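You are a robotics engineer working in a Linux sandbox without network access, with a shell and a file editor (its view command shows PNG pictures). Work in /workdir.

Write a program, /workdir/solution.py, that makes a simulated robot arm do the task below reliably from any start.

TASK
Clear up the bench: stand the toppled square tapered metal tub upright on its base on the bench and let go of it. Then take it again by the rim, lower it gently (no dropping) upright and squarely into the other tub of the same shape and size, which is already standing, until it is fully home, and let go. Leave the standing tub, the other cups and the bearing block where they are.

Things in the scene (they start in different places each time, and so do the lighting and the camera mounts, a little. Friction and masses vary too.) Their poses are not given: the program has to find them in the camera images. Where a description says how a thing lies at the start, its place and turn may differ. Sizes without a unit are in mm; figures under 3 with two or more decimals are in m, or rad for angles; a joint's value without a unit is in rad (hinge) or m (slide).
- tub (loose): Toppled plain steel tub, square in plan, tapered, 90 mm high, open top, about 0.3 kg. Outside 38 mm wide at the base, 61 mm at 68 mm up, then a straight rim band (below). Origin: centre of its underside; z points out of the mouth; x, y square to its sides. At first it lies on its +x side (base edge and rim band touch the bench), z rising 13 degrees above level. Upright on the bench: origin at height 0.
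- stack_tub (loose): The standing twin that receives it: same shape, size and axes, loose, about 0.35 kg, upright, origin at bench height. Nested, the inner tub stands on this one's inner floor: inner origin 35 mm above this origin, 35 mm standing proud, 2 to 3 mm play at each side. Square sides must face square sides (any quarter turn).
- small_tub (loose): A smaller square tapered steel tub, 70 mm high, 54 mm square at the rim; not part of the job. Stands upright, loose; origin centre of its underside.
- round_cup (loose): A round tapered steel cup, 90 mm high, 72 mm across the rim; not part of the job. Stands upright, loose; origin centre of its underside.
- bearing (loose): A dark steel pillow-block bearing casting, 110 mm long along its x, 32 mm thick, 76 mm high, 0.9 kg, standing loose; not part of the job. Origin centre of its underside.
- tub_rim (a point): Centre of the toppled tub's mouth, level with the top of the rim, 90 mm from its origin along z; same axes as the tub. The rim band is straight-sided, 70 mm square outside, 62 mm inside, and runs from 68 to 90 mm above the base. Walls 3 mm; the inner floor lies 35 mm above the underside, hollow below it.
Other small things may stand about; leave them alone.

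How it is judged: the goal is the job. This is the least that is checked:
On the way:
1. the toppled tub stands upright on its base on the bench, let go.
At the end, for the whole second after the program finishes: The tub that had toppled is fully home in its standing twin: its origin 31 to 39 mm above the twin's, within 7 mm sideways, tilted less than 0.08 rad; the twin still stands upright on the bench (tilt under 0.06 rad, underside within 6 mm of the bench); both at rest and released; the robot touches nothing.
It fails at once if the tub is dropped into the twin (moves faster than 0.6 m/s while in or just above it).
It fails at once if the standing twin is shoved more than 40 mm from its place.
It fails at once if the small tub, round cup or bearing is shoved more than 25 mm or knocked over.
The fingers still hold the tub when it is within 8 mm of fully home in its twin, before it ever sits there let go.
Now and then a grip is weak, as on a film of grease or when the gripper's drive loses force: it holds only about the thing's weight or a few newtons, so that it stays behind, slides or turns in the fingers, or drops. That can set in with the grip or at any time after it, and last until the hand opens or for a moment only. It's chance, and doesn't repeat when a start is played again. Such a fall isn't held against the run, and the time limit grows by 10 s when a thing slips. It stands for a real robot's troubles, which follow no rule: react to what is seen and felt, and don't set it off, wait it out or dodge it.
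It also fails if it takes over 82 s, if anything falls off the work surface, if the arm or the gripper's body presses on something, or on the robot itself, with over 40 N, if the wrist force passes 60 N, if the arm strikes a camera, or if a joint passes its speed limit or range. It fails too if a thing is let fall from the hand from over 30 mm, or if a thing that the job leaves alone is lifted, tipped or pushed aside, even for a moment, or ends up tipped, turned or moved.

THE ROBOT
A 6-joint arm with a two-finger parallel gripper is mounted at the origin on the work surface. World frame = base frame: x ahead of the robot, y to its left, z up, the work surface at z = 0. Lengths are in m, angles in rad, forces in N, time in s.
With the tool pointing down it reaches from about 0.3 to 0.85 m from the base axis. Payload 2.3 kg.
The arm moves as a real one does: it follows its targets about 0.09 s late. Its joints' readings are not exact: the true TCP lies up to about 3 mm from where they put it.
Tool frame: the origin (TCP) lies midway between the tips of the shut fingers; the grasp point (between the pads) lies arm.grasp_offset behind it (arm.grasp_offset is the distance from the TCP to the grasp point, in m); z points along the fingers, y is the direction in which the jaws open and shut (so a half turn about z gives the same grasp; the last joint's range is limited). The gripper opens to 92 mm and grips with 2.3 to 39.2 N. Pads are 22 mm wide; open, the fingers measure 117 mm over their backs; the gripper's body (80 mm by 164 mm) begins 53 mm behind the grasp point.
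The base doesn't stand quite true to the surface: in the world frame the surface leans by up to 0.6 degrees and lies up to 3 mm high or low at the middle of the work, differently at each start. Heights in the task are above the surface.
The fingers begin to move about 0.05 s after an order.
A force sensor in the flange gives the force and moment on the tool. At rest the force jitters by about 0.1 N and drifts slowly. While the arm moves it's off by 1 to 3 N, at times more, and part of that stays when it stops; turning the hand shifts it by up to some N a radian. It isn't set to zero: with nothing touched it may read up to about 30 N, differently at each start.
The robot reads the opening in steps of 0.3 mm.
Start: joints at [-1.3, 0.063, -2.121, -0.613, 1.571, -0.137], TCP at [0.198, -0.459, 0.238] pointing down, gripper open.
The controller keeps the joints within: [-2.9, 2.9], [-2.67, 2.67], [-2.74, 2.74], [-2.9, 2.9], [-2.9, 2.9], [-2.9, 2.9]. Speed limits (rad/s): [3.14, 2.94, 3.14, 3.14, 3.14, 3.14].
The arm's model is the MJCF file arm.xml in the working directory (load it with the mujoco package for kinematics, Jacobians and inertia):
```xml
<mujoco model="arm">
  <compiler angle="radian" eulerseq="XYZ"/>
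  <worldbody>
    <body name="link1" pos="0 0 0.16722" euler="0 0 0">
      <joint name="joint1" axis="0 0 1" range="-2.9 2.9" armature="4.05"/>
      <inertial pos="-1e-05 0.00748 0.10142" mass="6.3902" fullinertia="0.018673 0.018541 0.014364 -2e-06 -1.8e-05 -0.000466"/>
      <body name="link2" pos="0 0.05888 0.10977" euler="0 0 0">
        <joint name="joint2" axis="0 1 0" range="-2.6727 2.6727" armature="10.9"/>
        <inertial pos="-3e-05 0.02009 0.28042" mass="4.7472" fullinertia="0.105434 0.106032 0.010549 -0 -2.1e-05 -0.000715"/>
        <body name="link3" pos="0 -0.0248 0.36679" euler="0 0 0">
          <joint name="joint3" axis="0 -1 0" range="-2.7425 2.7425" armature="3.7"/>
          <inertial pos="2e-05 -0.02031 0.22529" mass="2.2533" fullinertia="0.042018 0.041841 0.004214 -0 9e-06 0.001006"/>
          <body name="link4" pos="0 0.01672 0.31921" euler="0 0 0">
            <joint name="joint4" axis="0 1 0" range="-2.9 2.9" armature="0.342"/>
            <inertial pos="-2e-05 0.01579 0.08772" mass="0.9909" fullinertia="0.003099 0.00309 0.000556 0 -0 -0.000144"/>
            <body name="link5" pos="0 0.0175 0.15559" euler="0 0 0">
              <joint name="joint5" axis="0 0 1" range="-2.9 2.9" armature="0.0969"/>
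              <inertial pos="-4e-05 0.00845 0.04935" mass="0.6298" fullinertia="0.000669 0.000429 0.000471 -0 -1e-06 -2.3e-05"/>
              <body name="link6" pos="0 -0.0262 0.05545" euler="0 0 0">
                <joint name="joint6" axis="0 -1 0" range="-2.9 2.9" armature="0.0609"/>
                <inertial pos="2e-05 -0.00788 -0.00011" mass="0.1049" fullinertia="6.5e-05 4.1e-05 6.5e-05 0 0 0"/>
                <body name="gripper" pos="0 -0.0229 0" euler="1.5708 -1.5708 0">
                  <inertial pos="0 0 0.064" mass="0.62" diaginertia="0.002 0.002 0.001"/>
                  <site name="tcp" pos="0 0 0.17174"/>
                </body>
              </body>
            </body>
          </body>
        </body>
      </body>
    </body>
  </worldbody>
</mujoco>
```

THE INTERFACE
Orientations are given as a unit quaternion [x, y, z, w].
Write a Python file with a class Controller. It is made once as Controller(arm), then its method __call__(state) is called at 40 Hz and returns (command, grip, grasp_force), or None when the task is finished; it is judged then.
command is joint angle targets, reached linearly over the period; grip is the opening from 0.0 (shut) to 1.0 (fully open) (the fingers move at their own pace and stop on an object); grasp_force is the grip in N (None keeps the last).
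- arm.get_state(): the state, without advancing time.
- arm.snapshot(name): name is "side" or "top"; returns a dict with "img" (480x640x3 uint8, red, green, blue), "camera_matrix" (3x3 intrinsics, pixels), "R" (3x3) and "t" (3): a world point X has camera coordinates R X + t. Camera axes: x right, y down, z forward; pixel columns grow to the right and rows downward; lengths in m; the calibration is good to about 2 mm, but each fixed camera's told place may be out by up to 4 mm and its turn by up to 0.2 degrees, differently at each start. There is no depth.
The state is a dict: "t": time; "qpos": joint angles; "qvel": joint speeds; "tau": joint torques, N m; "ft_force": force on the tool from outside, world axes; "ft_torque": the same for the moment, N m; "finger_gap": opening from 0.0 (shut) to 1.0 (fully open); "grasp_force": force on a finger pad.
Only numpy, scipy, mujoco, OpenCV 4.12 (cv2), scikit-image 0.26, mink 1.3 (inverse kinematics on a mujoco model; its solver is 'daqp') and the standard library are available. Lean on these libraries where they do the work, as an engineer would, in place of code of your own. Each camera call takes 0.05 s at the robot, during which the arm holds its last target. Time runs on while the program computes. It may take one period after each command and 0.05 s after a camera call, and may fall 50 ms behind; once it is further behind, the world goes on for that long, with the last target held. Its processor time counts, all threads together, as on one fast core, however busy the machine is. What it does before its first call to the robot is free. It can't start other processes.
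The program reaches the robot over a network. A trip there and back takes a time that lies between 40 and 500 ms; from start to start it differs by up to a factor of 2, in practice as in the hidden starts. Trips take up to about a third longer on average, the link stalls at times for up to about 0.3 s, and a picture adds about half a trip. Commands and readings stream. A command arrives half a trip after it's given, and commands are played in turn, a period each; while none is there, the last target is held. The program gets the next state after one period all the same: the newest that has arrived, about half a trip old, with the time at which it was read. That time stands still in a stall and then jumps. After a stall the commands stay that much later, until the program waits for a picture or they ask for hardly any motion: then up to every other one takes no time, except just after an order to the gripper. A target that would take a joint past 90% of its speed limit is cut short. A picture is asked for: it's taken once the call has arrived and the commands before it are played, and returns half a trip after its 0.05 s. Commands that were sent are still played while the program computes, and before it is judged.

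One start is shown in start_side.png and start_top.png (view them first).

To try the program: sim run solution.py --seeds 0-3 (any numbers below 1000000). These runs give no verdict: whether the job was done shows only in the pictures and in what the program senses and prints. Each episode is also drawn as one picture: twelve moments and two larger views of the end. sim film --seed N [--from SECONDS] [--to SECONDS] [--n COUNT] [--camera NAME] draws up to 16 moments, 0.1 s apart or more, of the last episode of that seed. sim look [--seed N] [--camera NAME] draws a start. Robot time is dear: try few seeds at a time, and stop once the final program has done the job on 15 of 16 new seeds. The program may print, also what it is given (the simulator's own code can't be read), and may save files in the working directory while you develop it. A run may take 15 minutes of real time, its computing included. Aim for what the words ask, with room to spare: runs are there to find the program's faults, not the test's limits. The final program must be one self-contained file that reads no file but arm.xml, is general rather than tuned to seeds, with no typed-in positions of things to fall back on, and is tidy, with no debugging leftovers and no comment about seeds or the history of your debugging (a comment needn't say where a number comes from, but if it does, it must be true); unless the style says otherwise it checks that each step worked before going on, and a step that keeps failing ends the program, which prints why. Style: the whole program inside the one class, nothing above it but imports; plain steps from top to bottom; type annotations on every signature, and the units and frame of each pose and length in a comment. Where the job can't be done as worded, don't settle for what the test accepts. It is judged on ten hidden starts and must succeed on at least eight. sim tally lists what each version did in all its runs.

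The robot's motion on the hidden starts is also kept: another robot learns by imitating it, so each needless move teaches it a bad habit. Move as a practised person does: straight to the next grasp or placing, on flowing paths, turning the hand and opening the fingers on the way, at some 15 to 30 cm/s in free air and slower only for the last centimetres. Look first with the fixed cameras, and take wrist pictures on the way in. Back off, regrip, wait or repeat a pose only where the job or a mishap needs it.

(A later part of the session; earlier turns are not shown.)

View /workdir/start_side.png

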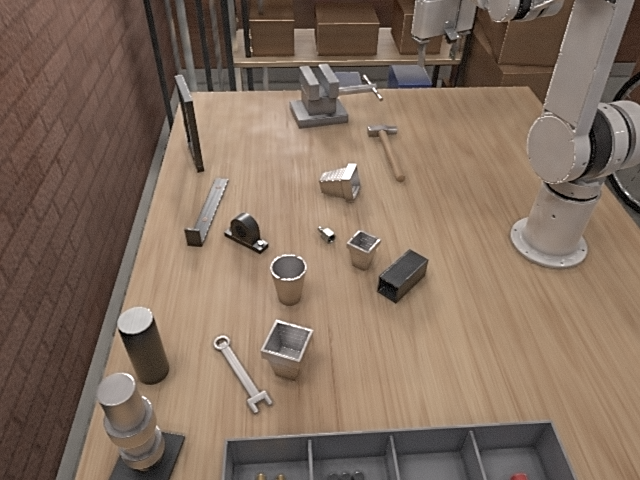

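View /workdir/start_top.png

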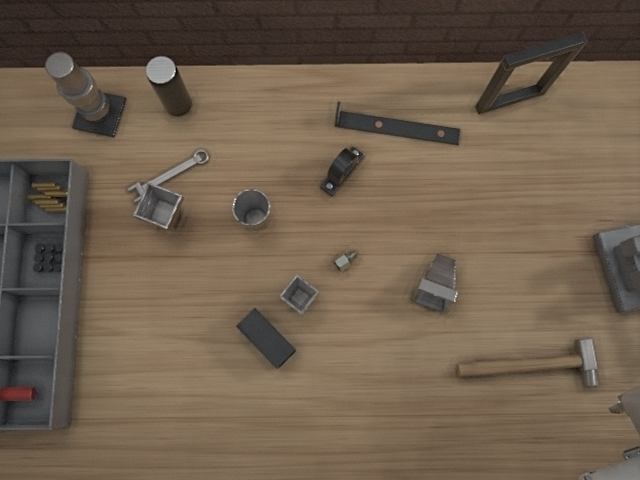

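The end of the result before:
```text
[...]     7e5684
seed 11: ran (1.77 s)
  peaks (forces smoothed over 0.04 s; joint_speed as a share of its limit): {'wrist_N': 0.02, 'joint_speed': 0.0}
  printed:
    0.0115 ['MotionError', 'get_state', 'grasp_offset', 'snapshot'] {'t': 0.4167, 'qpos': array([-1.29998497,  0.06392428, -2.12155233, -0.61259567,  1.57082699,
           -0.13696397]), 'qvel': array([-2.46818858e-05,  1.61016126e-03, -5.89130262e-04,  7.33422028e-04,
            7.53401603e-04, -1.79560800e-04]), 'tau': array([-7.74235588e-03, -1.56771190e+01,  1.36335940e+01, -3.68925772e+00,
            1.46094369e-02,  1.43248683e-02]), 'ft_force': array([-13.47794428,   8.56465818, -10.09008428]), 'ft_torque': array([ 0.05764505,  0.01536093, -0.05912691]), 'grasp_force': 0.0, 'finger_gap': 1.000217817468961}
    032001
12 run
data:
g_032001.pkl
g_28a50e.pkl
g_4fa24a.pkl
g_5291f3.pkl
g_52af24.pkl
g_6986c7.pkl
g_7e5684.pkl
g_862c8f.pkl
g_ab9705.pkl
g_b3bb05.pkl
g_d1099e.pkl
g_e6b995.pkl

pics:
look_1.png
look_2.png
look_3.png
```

```bash
cd /workdir; i=0; for n in 52af24 b3bb05 ab9705 5291f3 4fa24a 28a50e e6b995 862c8f d1099e 6986c7 7e5684 032001; do mv data/g_$n.pkl data/s$i.pkl; i=$((i+1)); done
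cat > dev/m.py <<'E'
import pickle,cv2,numpy as np
np.set_printoptions(precision=3,suppress=True)
D=[pickle.load(open(f'data/s{i}.pkl','rb')) for i in range(12)]
for c in('top','side'):
    for d in D[:3]:
        s=d[c]; print(s.keys(),s['camera_matrix'].ravel(), -s['R'].T@s['t'], s['R'][2])
ims=[d['top']['img'][...,::-1] for d in D]
cv2.imwrite('pics/tops.png',np.vstack([np.hstack(ims[i:i+3]) for i in range(0,12,3)]))
E
python dev/m.py
```

View /workdir/pics/tops.png

```text
dict_keys(['img', 'camera_matrix', 'R', 't']) [609.679   0.    315.877   0.    609.679 241.246   0.      0.      1.   ] [ 0.298 -0.008  1.187] [ 0.214  0.007 -0.977]
dict_keys(['img', 'camera_matrix', 'R', 't']) [609.679   0.    315.877   0.    609.679 241.246   0.      0.      1.   ] [0.309 0.019 1.169] [ 0.212 -0.026 -0.977]
dict_keys(['img', 'camera_matrix', 'R', 't']) [609.679   0.    315.877   0.    609.679 241.246   0.      0.      1.   ] [ 0.293 -0.018  1.165] [ 0.216  0.037 -0.976]
dict_keys(['img', 'camera_matrix', 'R', 't']) [520.166   0.    321.851   0.    520.166 240.369   0.      0.      1.   ] [0.605 0.848 0.843] [-0.047 -0.734 -0.678]
dict_keys(['img', 'camera_matrix', 'R', 't']) [520.166   0.    321.851   0.    520.166 240.369   0.      0.      1.   ] [0.628 0.851 0.83 ] [-0.082 -0.741 -0.667]
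dict_keys(['img', 'camera_matrix', 'R', 't']) [520.166   0.    321.851   0.    520.166 240.369   0.      0.      1.   ] [0.604 0.854 0.845] [-0.052 -0.736 -0.675]
```

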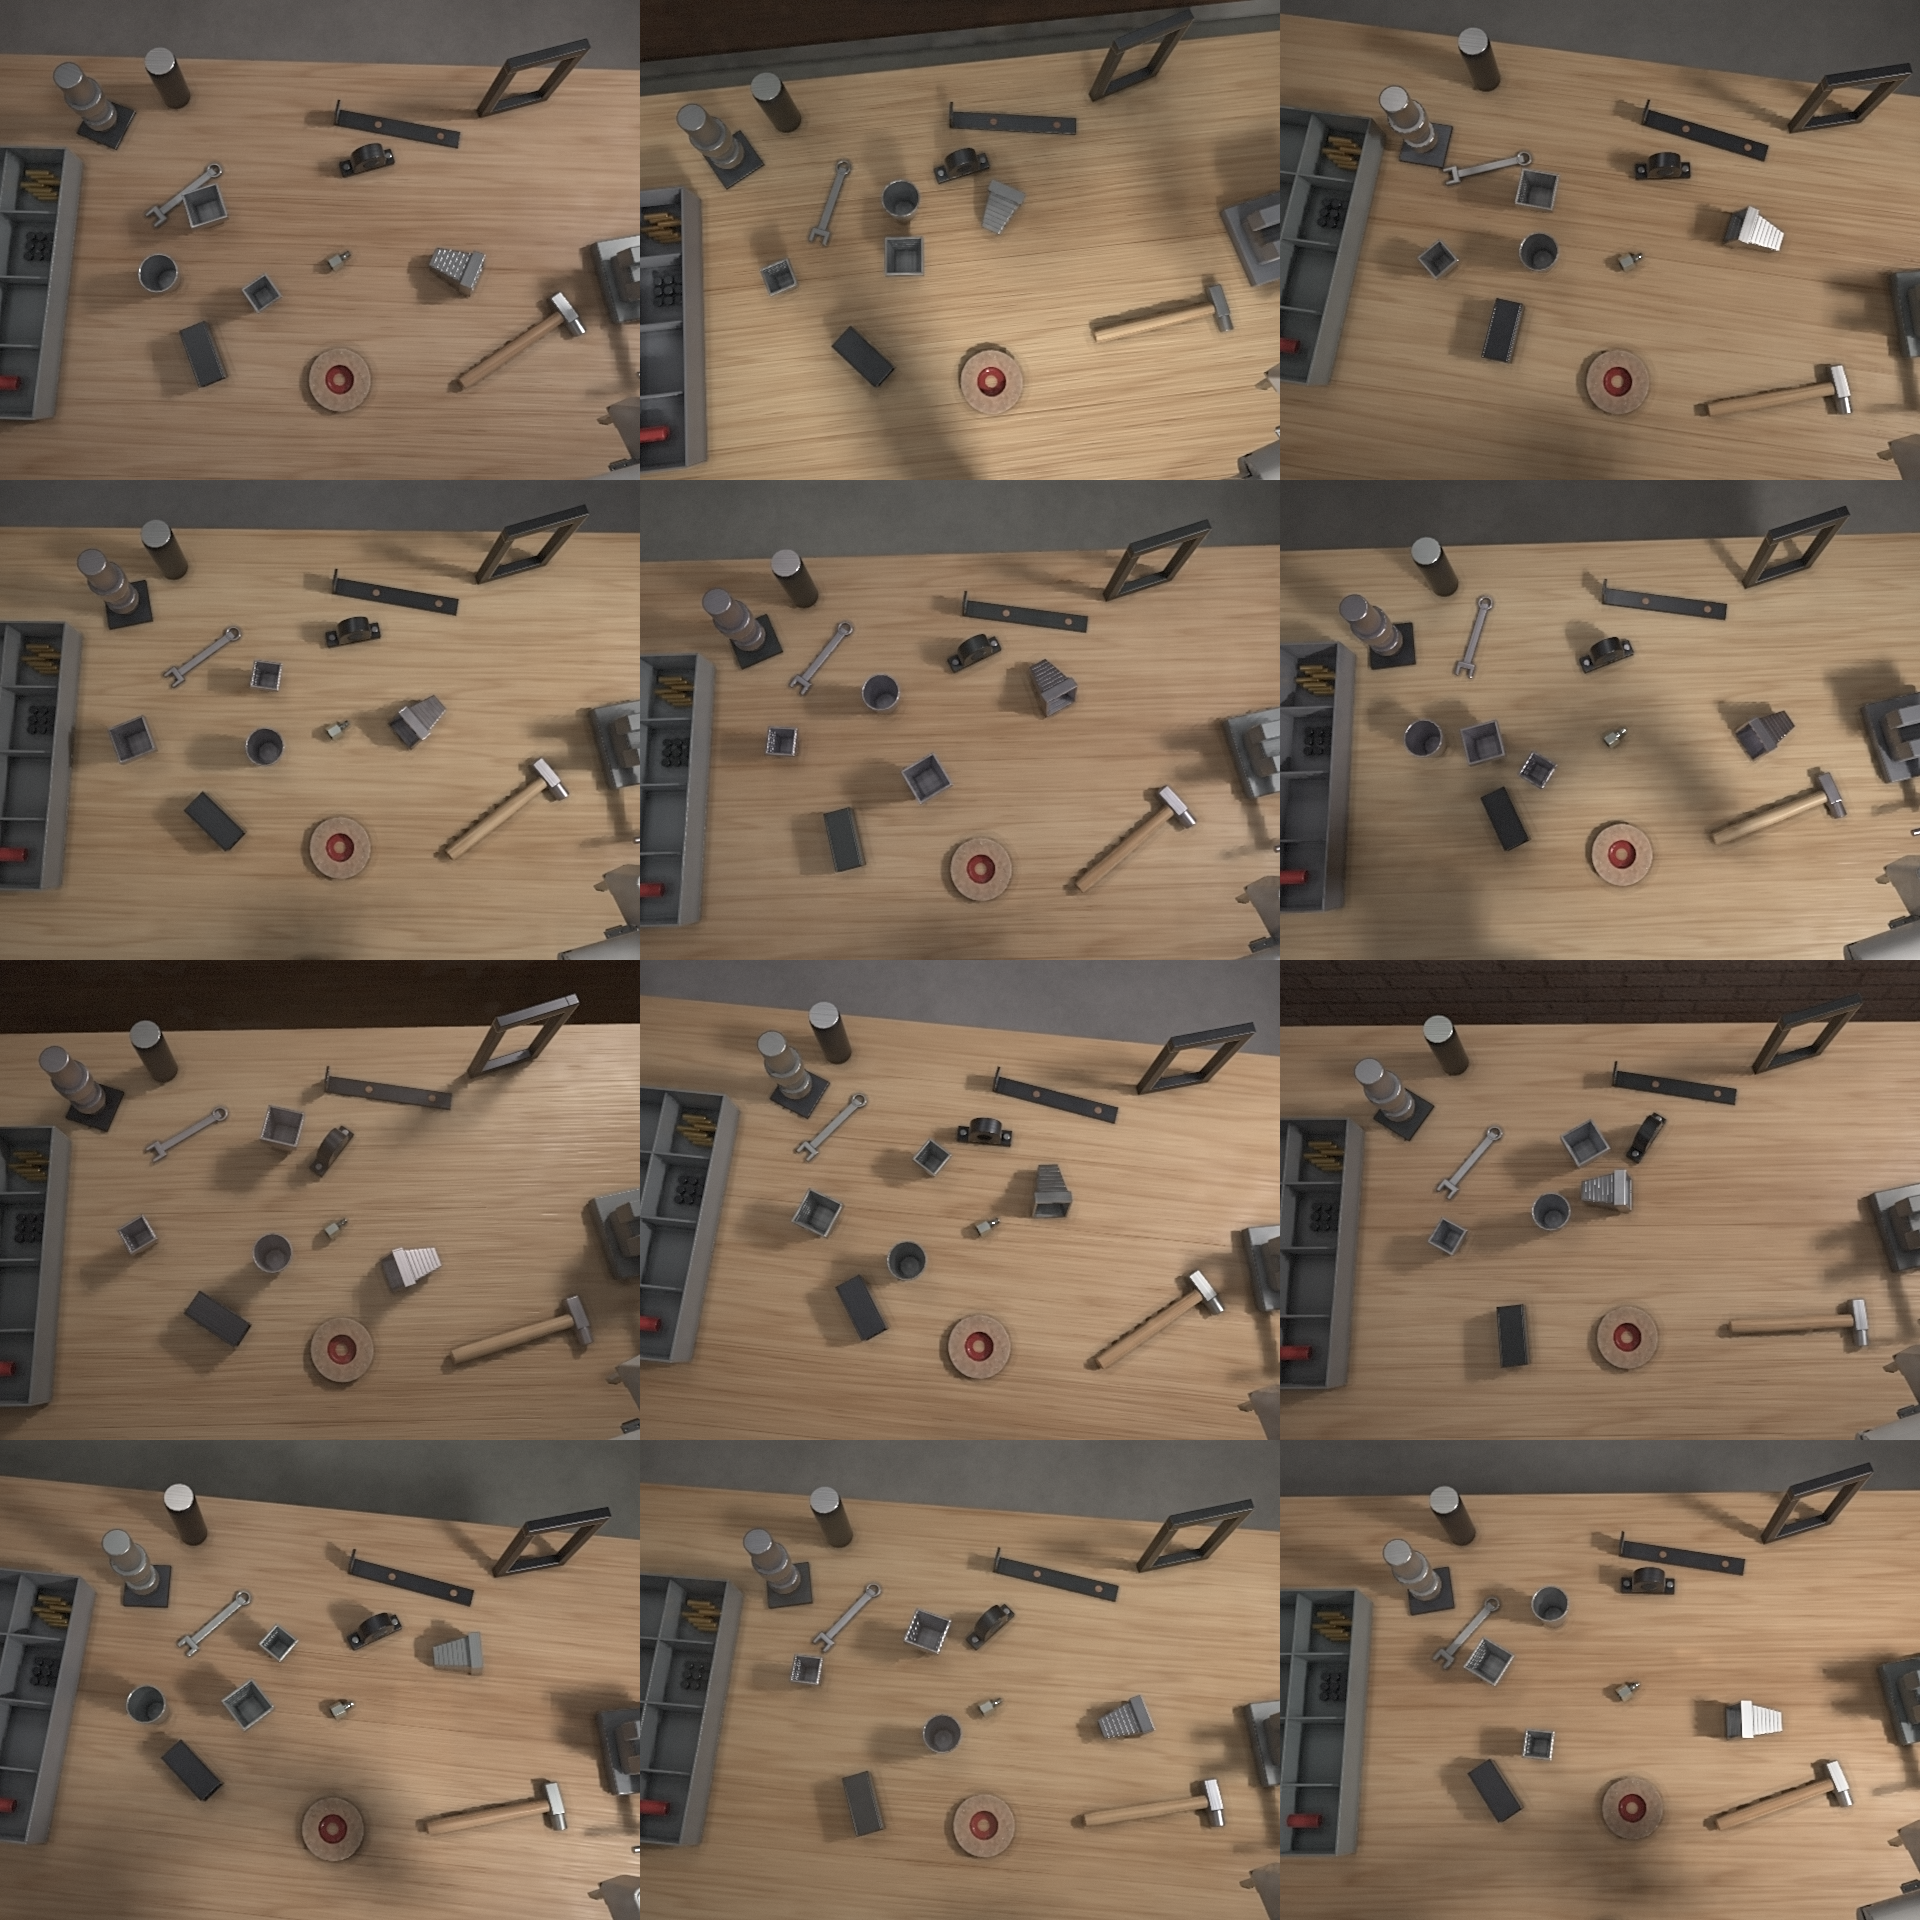

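```bash
cd /workdir; cat > dev/m2.py <<'E'
import pickle,cv2,numpy as np
D=[pickle.load(open(f'data/s{i}.pkl','rb')) for i in range(12)]
rows=[]
for i in (1,8,5):
    a=D[i]['top']['img'][130:350,100:520,::-1]; b=D[i]['side']['img'][160:380,220:440,::-1]
    rows.append(cv2.resize(np.hstack([a,b]),None,fx=3,fy=3,interpolation=cv2.INTER_CUBIC))
cv2.imwrite('pics/z.png',np.vstack(rows))
rows=[]
for i in range(0,12,2):
  r=[]
  for j in (i,i+1):
    o=[]
    for im in (D[j]['top']['img'][130:350,100:520],D[j]['side']['img'][160:380,220:440]):
        f=cv2.GaussianBlur(im.astype(np.float32),(0,0),0.6)+4
        o.append((f[...,0]-f[...,2])/(f[...,0]+f[...,2]))
    r.append(np.hstack(o))
  rows.append(np.hstack(r))
cv2.imwrite('pics/c.png',cv2.resize(np.clip(np.vstack(rows)*700+30,0,255).astype(np.uint8),None,fx=1.5,fy=1.5))
E
python dev/m2.py
```

View /workdir/pics/z.png

View /workdir/pics/c.png

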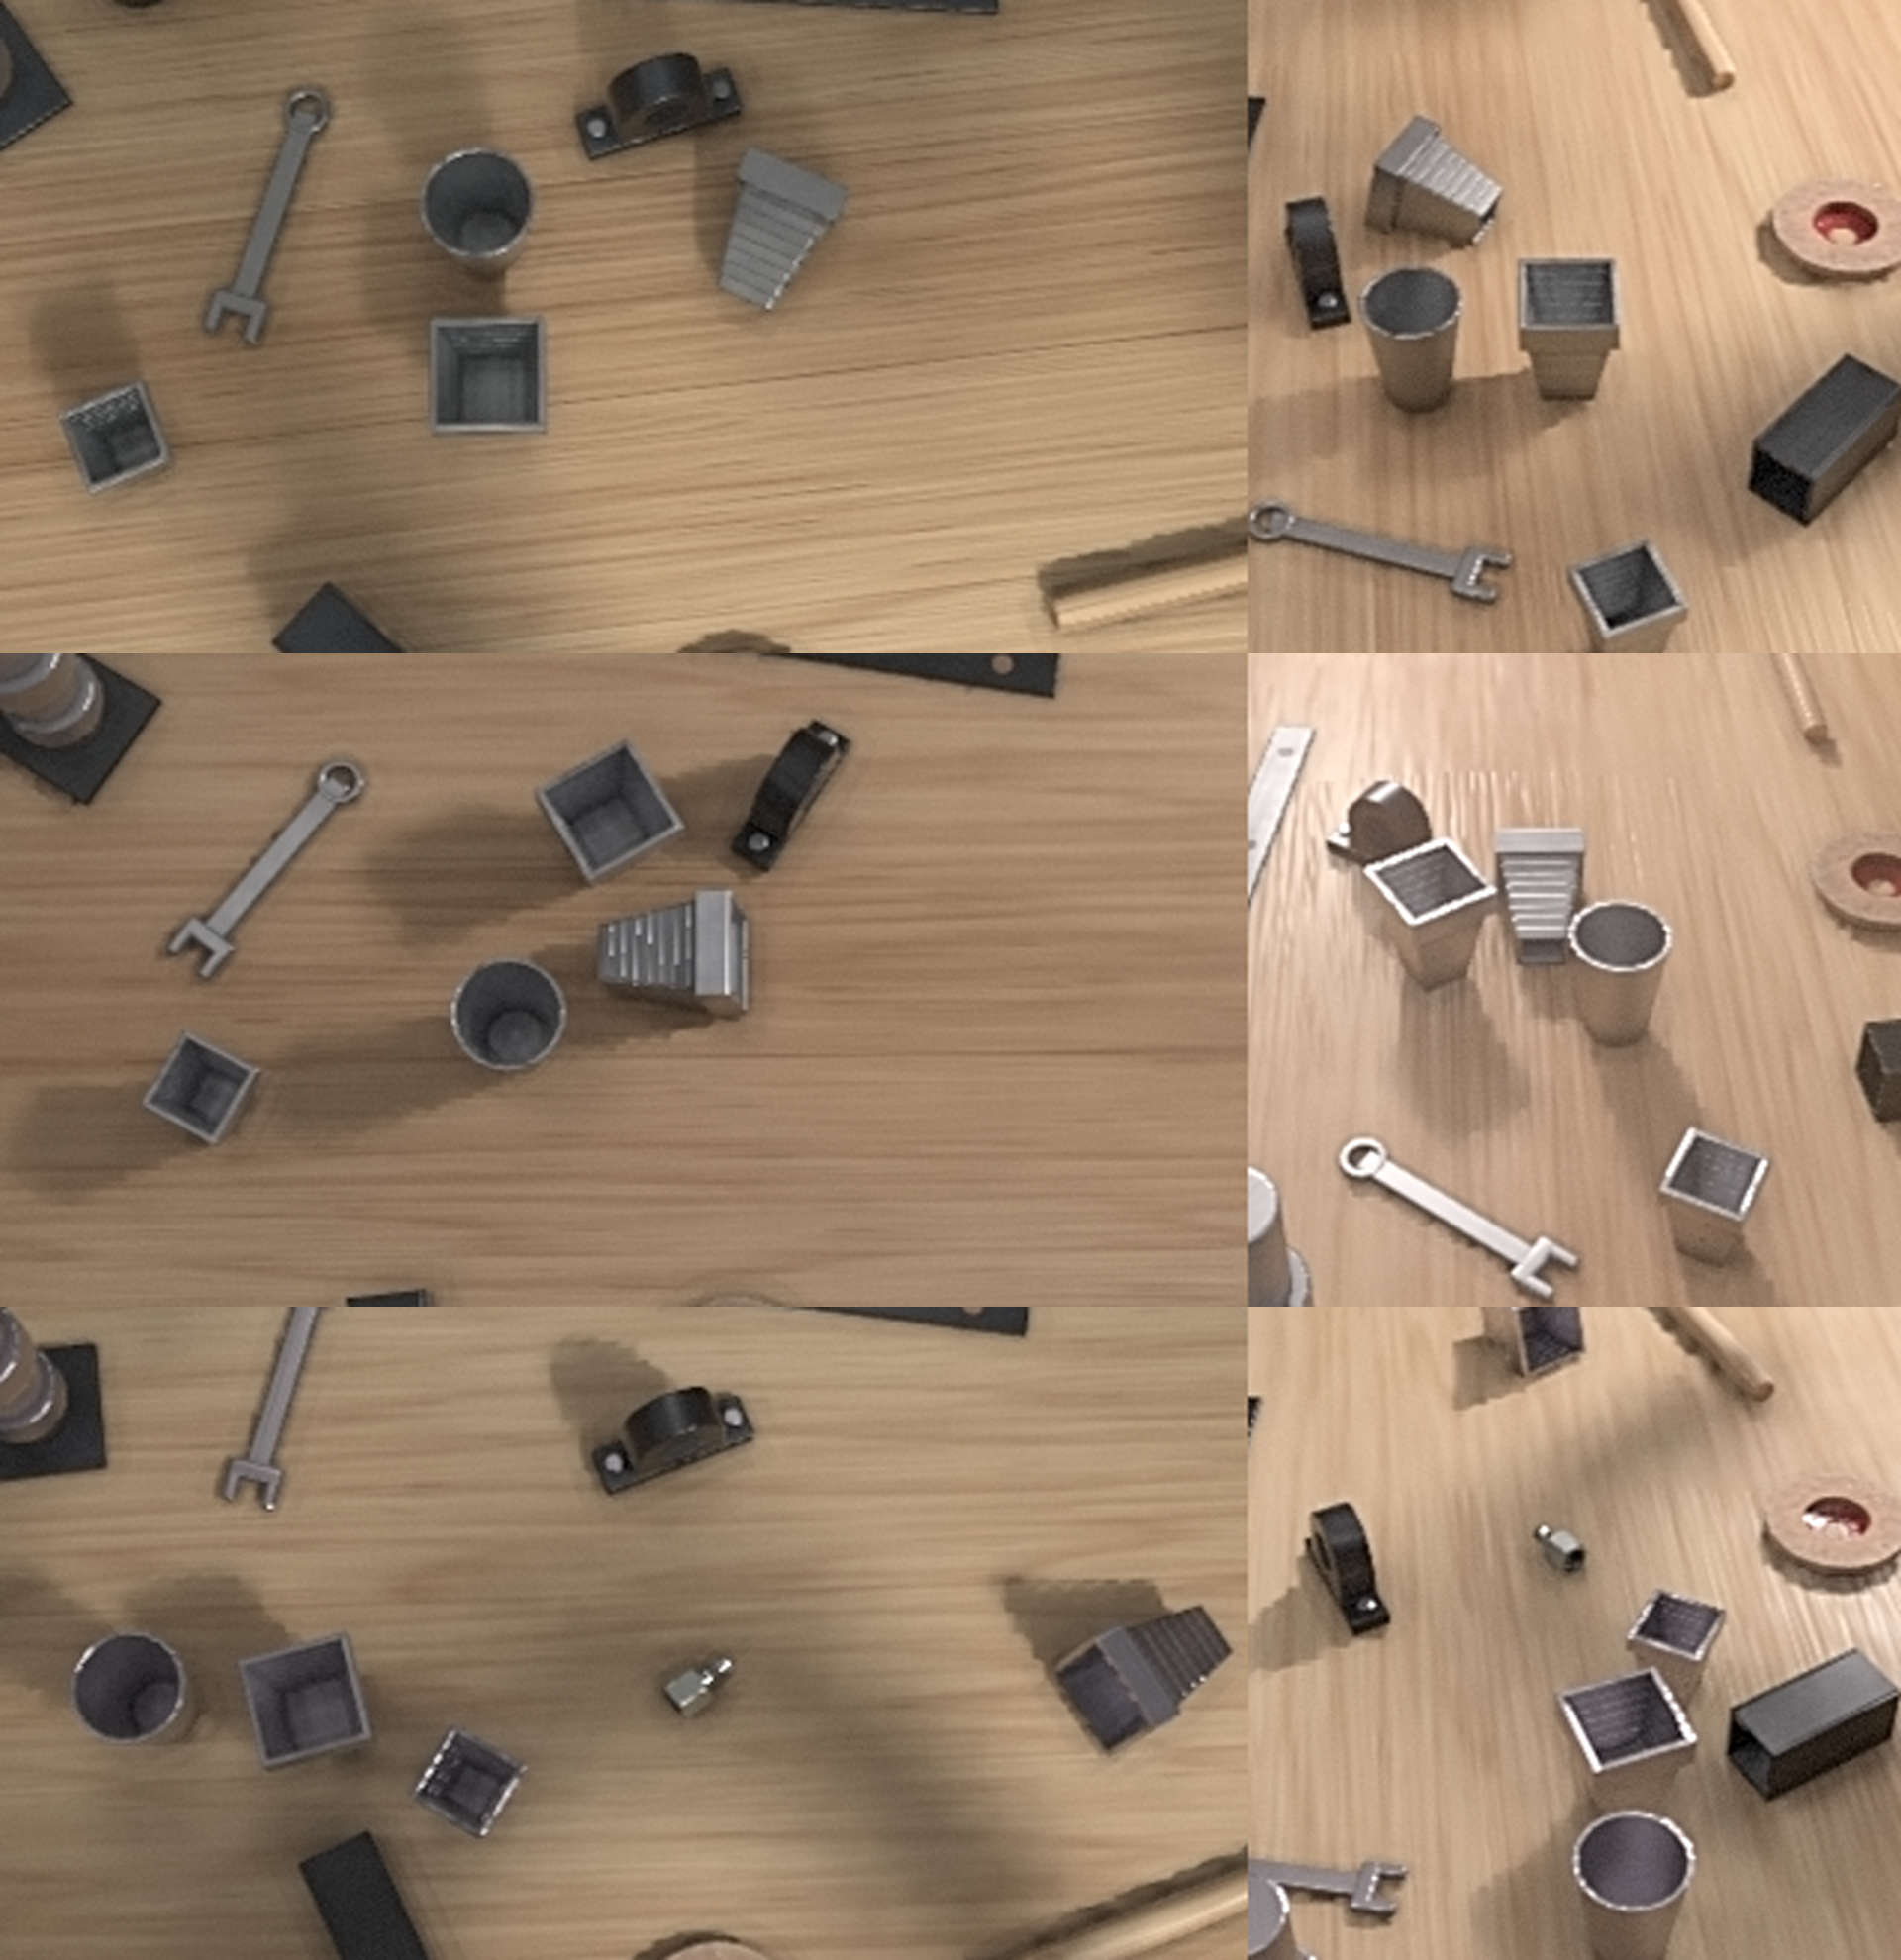

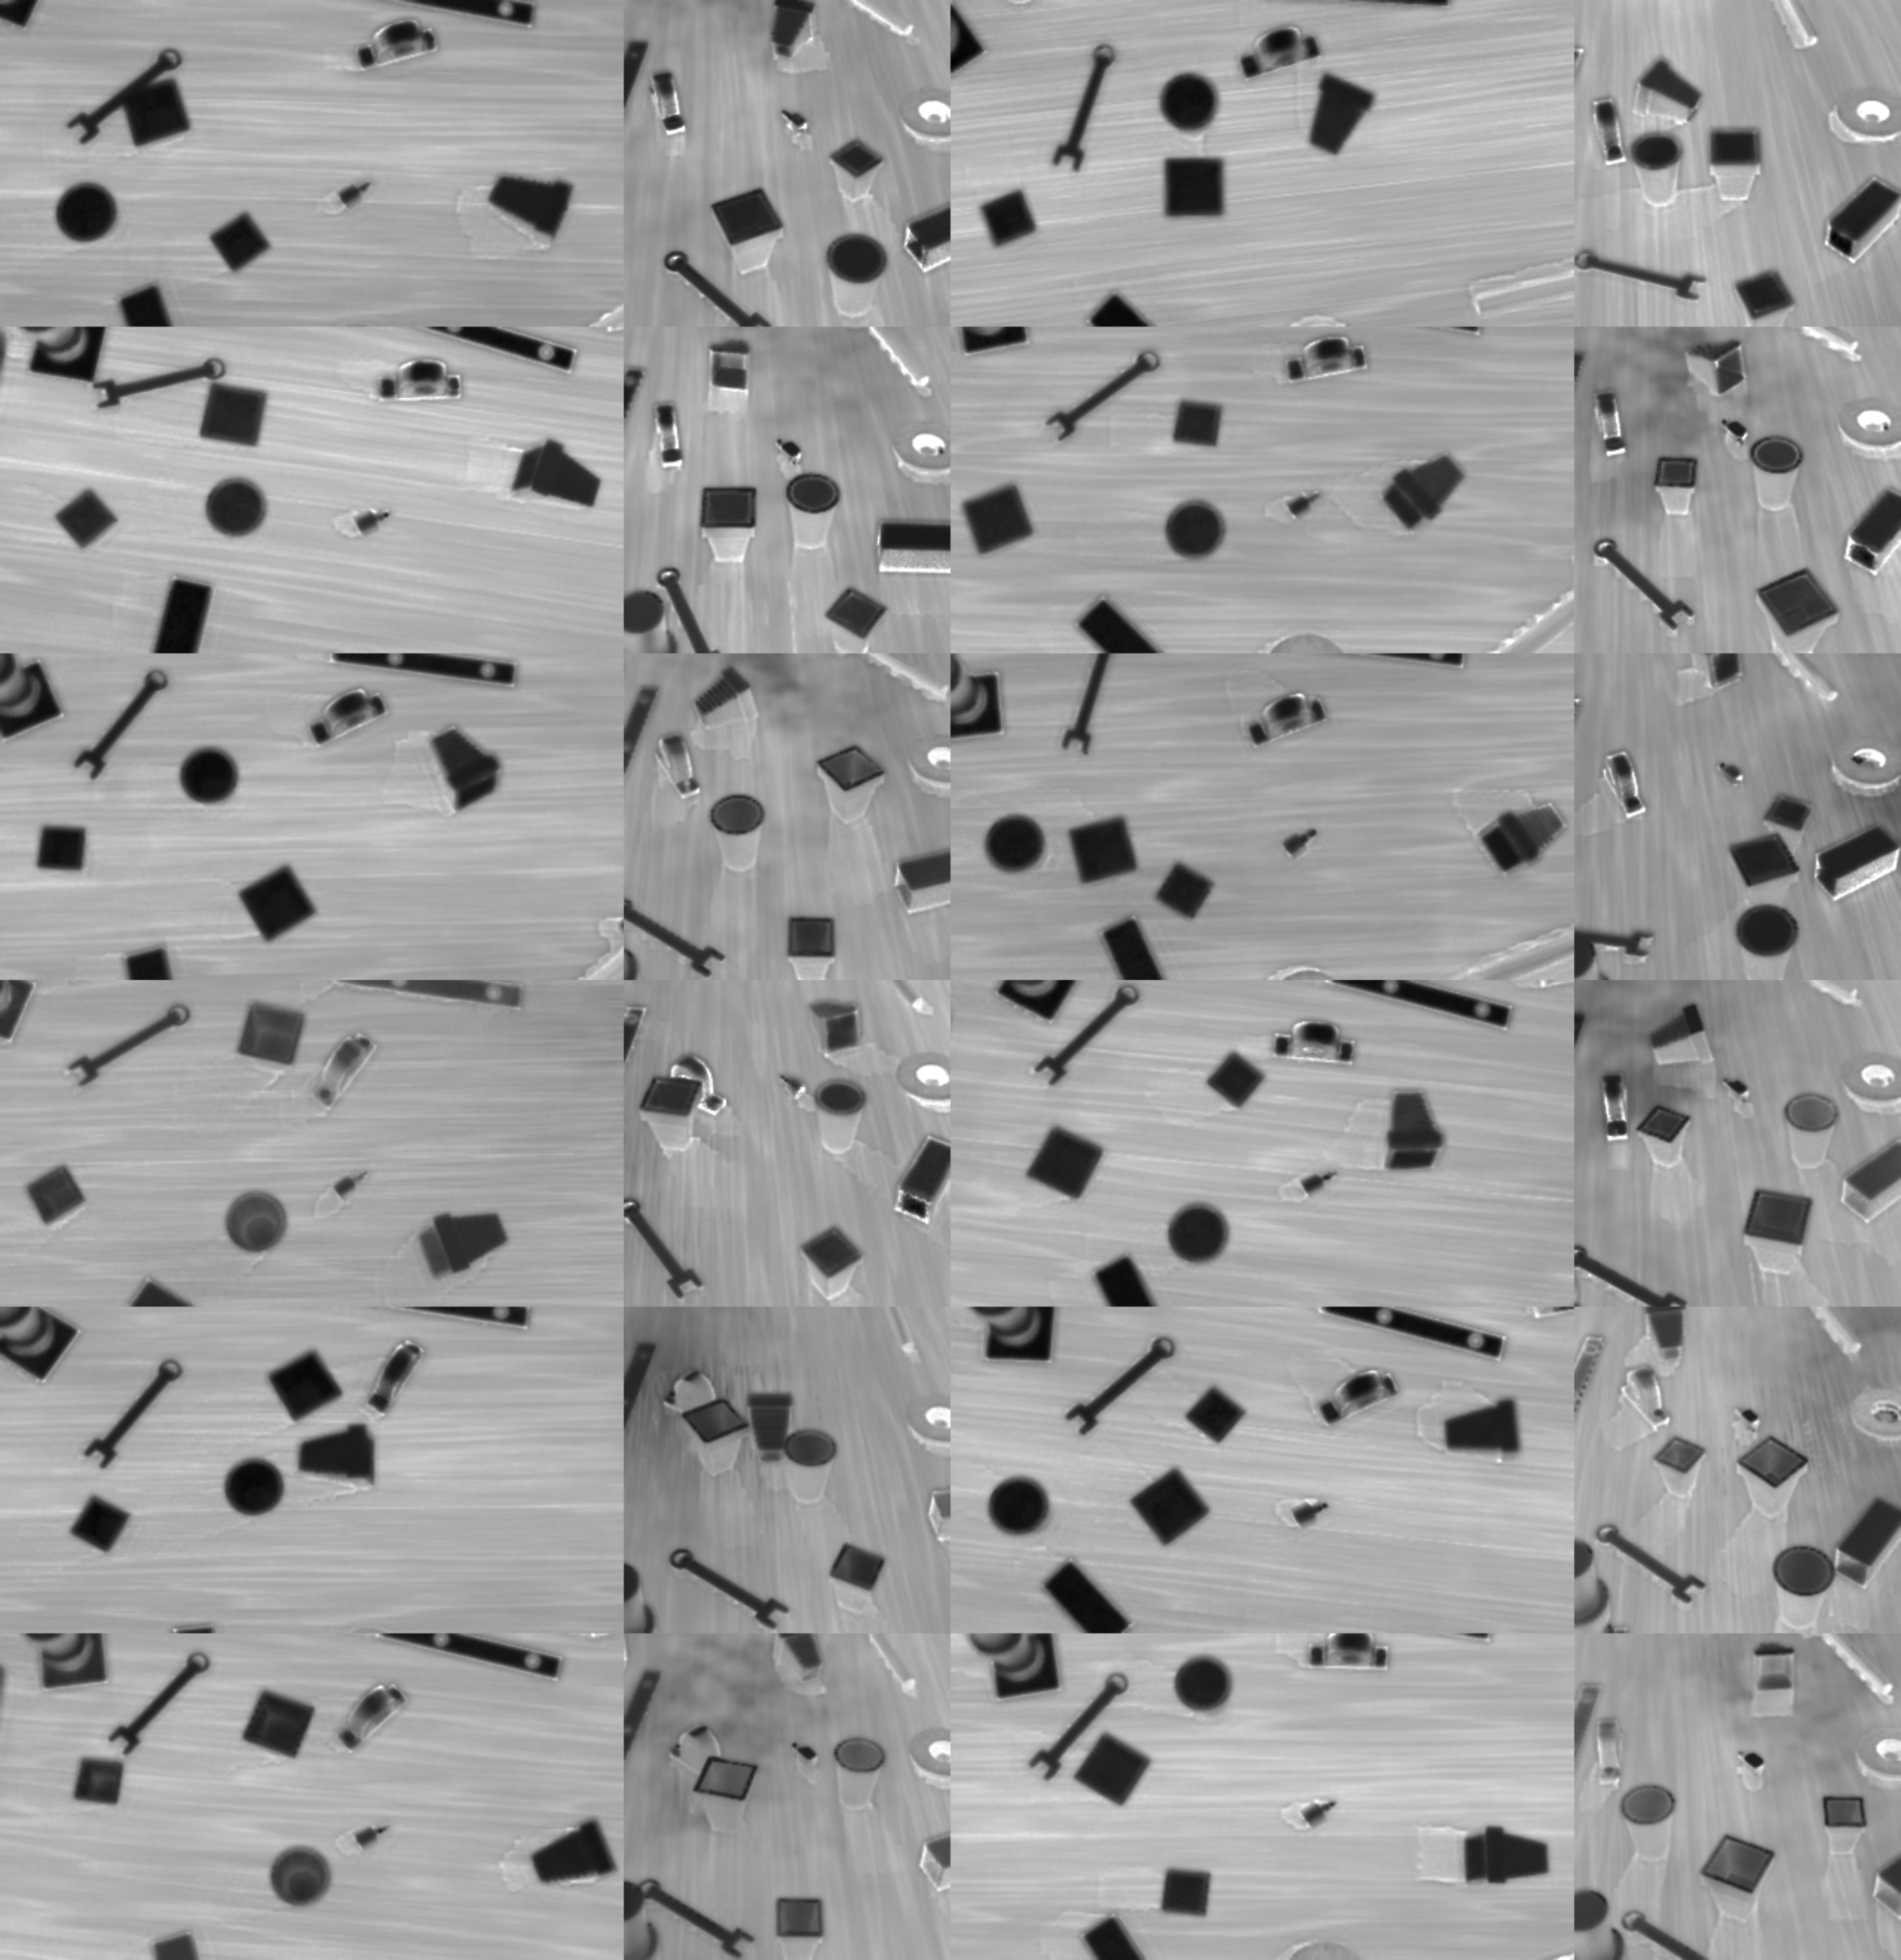

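```bash
cd /workdir; sim look --seed 8 --camera x; cat > dev/kin.py <<'E'
import mujoco,numpy as np
np.set_printoptions(precision=3,suppress=True)
m=mujoco.MjModel.from_xml_path('arm.xml');d=mujoco.MjData(m)
d.qpos[:]=[-1.3, 0.063, -2.121, -0.613, 1.571, -0.137];mujoco.mj_kinematics(m,d)
print(d.xpos,d.site_xpos,d.site_xmat.reshape(3,3))
d.qpos[:]=[0, 0.063, -2.121, -0.613, 1.571, 0];mujoco.mj_kinematics(m,d)
print(d.xpos,d.site_xpos,d.site_xmat.reshape(3,3))
import pickle,cv2
D=[pickle.load(open(f'data/s{i}.pkl','rb')) for i in range(3)]
cv2.imwrite('pics/z.png',np.vstack([cv2.resize(d['side']['img'][0:140,380:640,::-1],None,fx=4,fy=4,interpolation=cv2.INTER_CUBIC) for d in D]))
E
python dev/kin.py
```

View /workdir/pics/z.png

```text
[[ 0.     0.     0.   ]
 [ 0.     0.     0.167]
 [ 0.057  0.016  0.277]
 [ 0.039 -0.013  0.643]
 [ 0.125 -0.26   0.459]
 [ 0.183 -0.405  0.459]
 [ 0.198 -0.459  0.433]
 [ 0.198 -0.459  0.41 ]] [[ 0.198 -0.459  0.238]] [[ 0.397 -0.918  0.   ]
 [-0.918 -0.397  0.   ]
 [-0.    -0.    -1.   ]]
[[0.    0.    0.   ]
 [0.    0.    0.167]
 [0.    0.059 0.277]
 [0.023 0.034 0.643]
 [0.284 0.051 0.459]
 [0.44  0.068 0.459]
 [0.495 0.068 0.433]
 [0.495 0.068 0.41 ]] [[0.495 0.068 0.238]] [[ 1. -0. -0.]
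 [-0. -1.  0.]
 [-0. -0. -1.]]
refused: cameras: side, top
```

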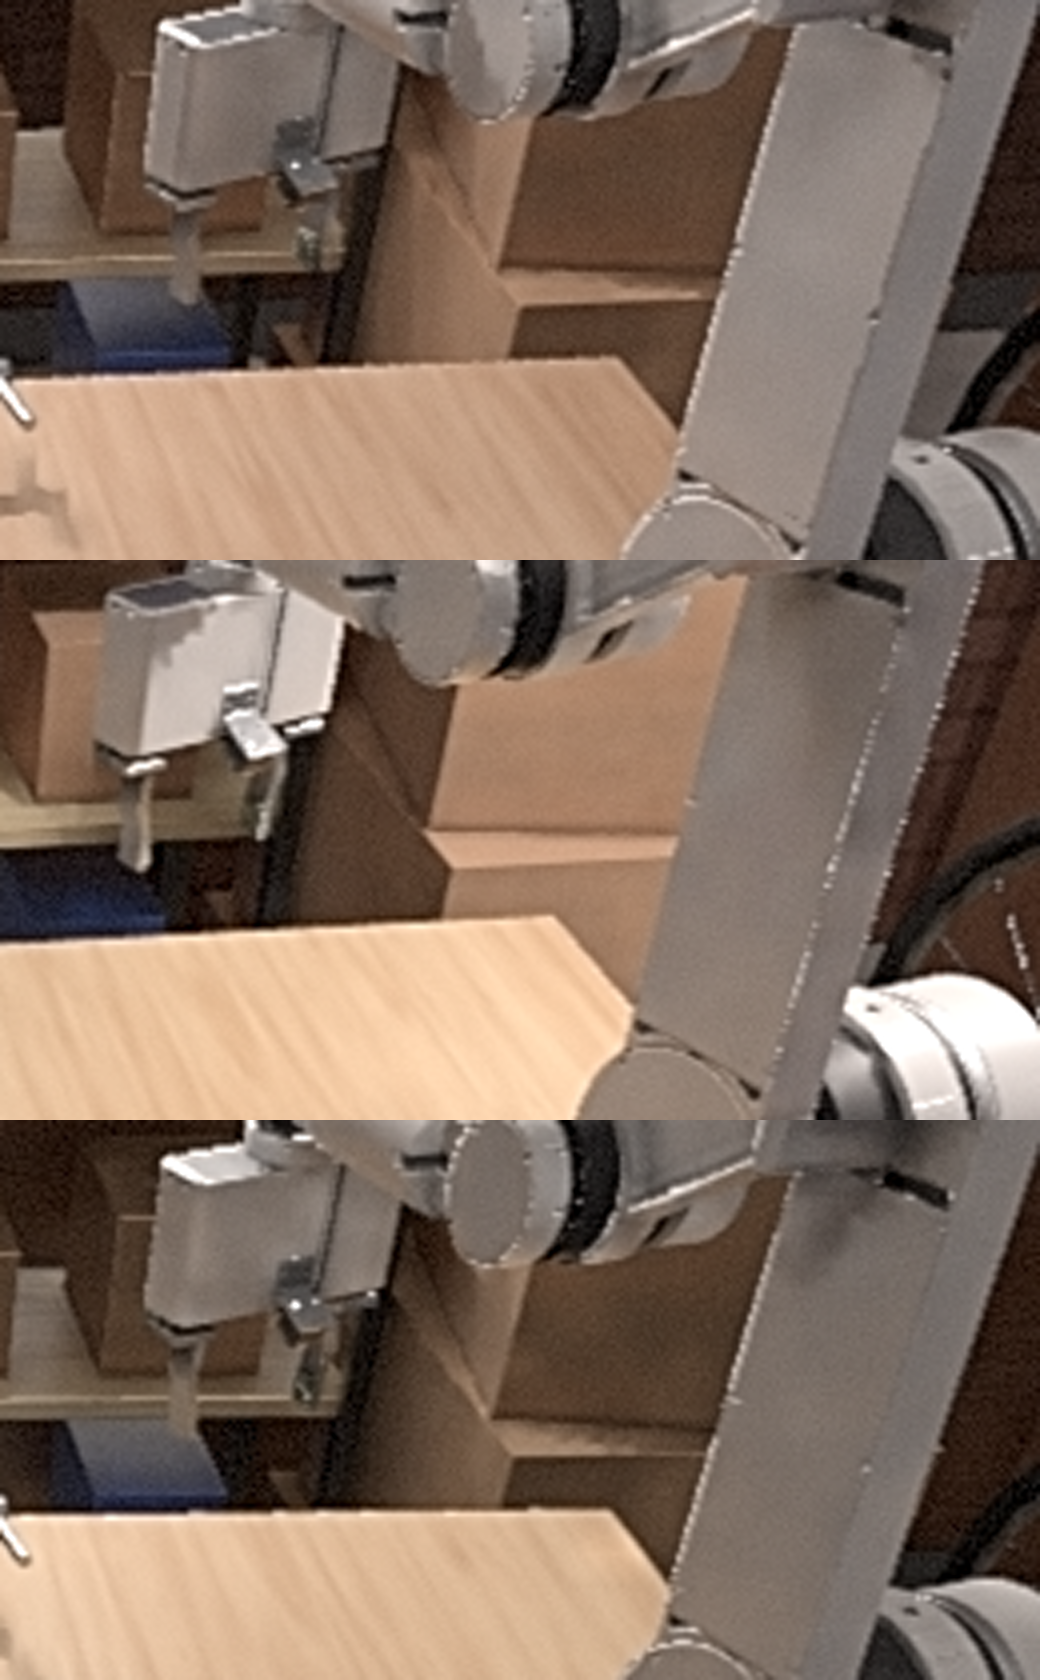

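```bash
cd /workdir; cat > dev/p1.py <<'E'
import pickle,cv2,numpy as np,time
from scipy import ndimage, optimize
from scipy.spatial.transform import Rotation as Rot
np.set_printoptions(precision=1,suppress=True,linewidth=200)
cv2.setNumThreads(1)
def prep(s):
    f=s['img'].astype(np.float32)+4
    warm=(f[...,0]-f[...,2])/(f[...,0]+f[...,2])
    small=cv2.resize(np.clip(warm*400+60,0,255).astype(np.uint8),None,fx=.25,fy=.25,interpolation=cv2.INTER_AREA)
    wood=(cv2.resize(cv2.medianBlur(small,35),(640,480)).astype(np.float32)-60)/400
    wood=np.maximum(wood,.12)
    steel=np.clip((1-cv2.GaussianBlur(warm,(0,0),.7)/wood-.15)/.35,0,1)
    lum=np.log(f.mean(2))
    return dict(P=s['camera_matrix']@np.c_[s['R'],s['t']],eye=-s['R'].T@s['t'],steel=steel,lum=lum,warm=warm/wood,img=s['img'])
if __name__=='__main__':
    D=[pickle.load(open(f'data/s{i}.pkl','rb')) for i in range(12)]
    rows=[]
    for i in (1,6,8,9):
        t,s=prep(D[i]['top']),prep(D[i]['side'])
        L=cv2.GaussianBlur(t['lum'],(0,0),1.5)
        g=np.hypot(cv2.Sobel(L,-1,1,0)/8,cv2.Sobel(L,-1,0,1)/8)
        rows.append(np.hstack([t['steel'],s['steel'],(g>.02)*.4+(g>.035)*.6]))
    cv2.imwrite('pics/z.png',np.vstack(rows)*255)
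    v=prep(D[1]['top']); print(v['lum'][256,238:292]*10);print(v['warm'][256,238:292]*10)
E
python dev/p1.py
```

View /workdir/pics/z.png

```text
[47.2 47.  47.4 47.4 47.3 47.6 46.2 47.  46.4 43.8 43.3 43.5 43.4 42.4 41.3 40.9 39.3 39.6 41.4 42.7 42.4 42.4 42.9 43.8 43.8 44.2 44.5 44.8 44.6 44.8 44.6 44.6 44.5 43.8 43.9 44.2 44.4 44.  42.7
 41.2 41.2 41.4 41.4 46.5 48.4 47.9 48.7 49.3 49.2 49.4 49.3 49.5 49.4 49.6]
[10.9 10.9 10.3  9.9  8.8  7.2  6.1  3.5  1.8  0.9  0.  -0.3 -0.6 -0.3 -0.8 -0.8 -0.5 -0.5 -0.4 -0.7 -0.7 -0.3 -0.7 -0.3 -0.3 -0.6 -0.6 -0.5 -0.3 -0.5 -0.5 -0.3 -0.5 -0.3 -0.6 -0.6 -0.3 -0.3 -0.3
 -0.4 -0.4  0.   0.8  1.6  2.8  5.2  7.1  8.3  9.6 10.1 10.6 10.3 10.5 10.5]
[ WARN:0@0.552] global loadsave.cpp:1063 imwrite_ Unsupported depth image for selected encoder is fallbacked to CV_8U.
```

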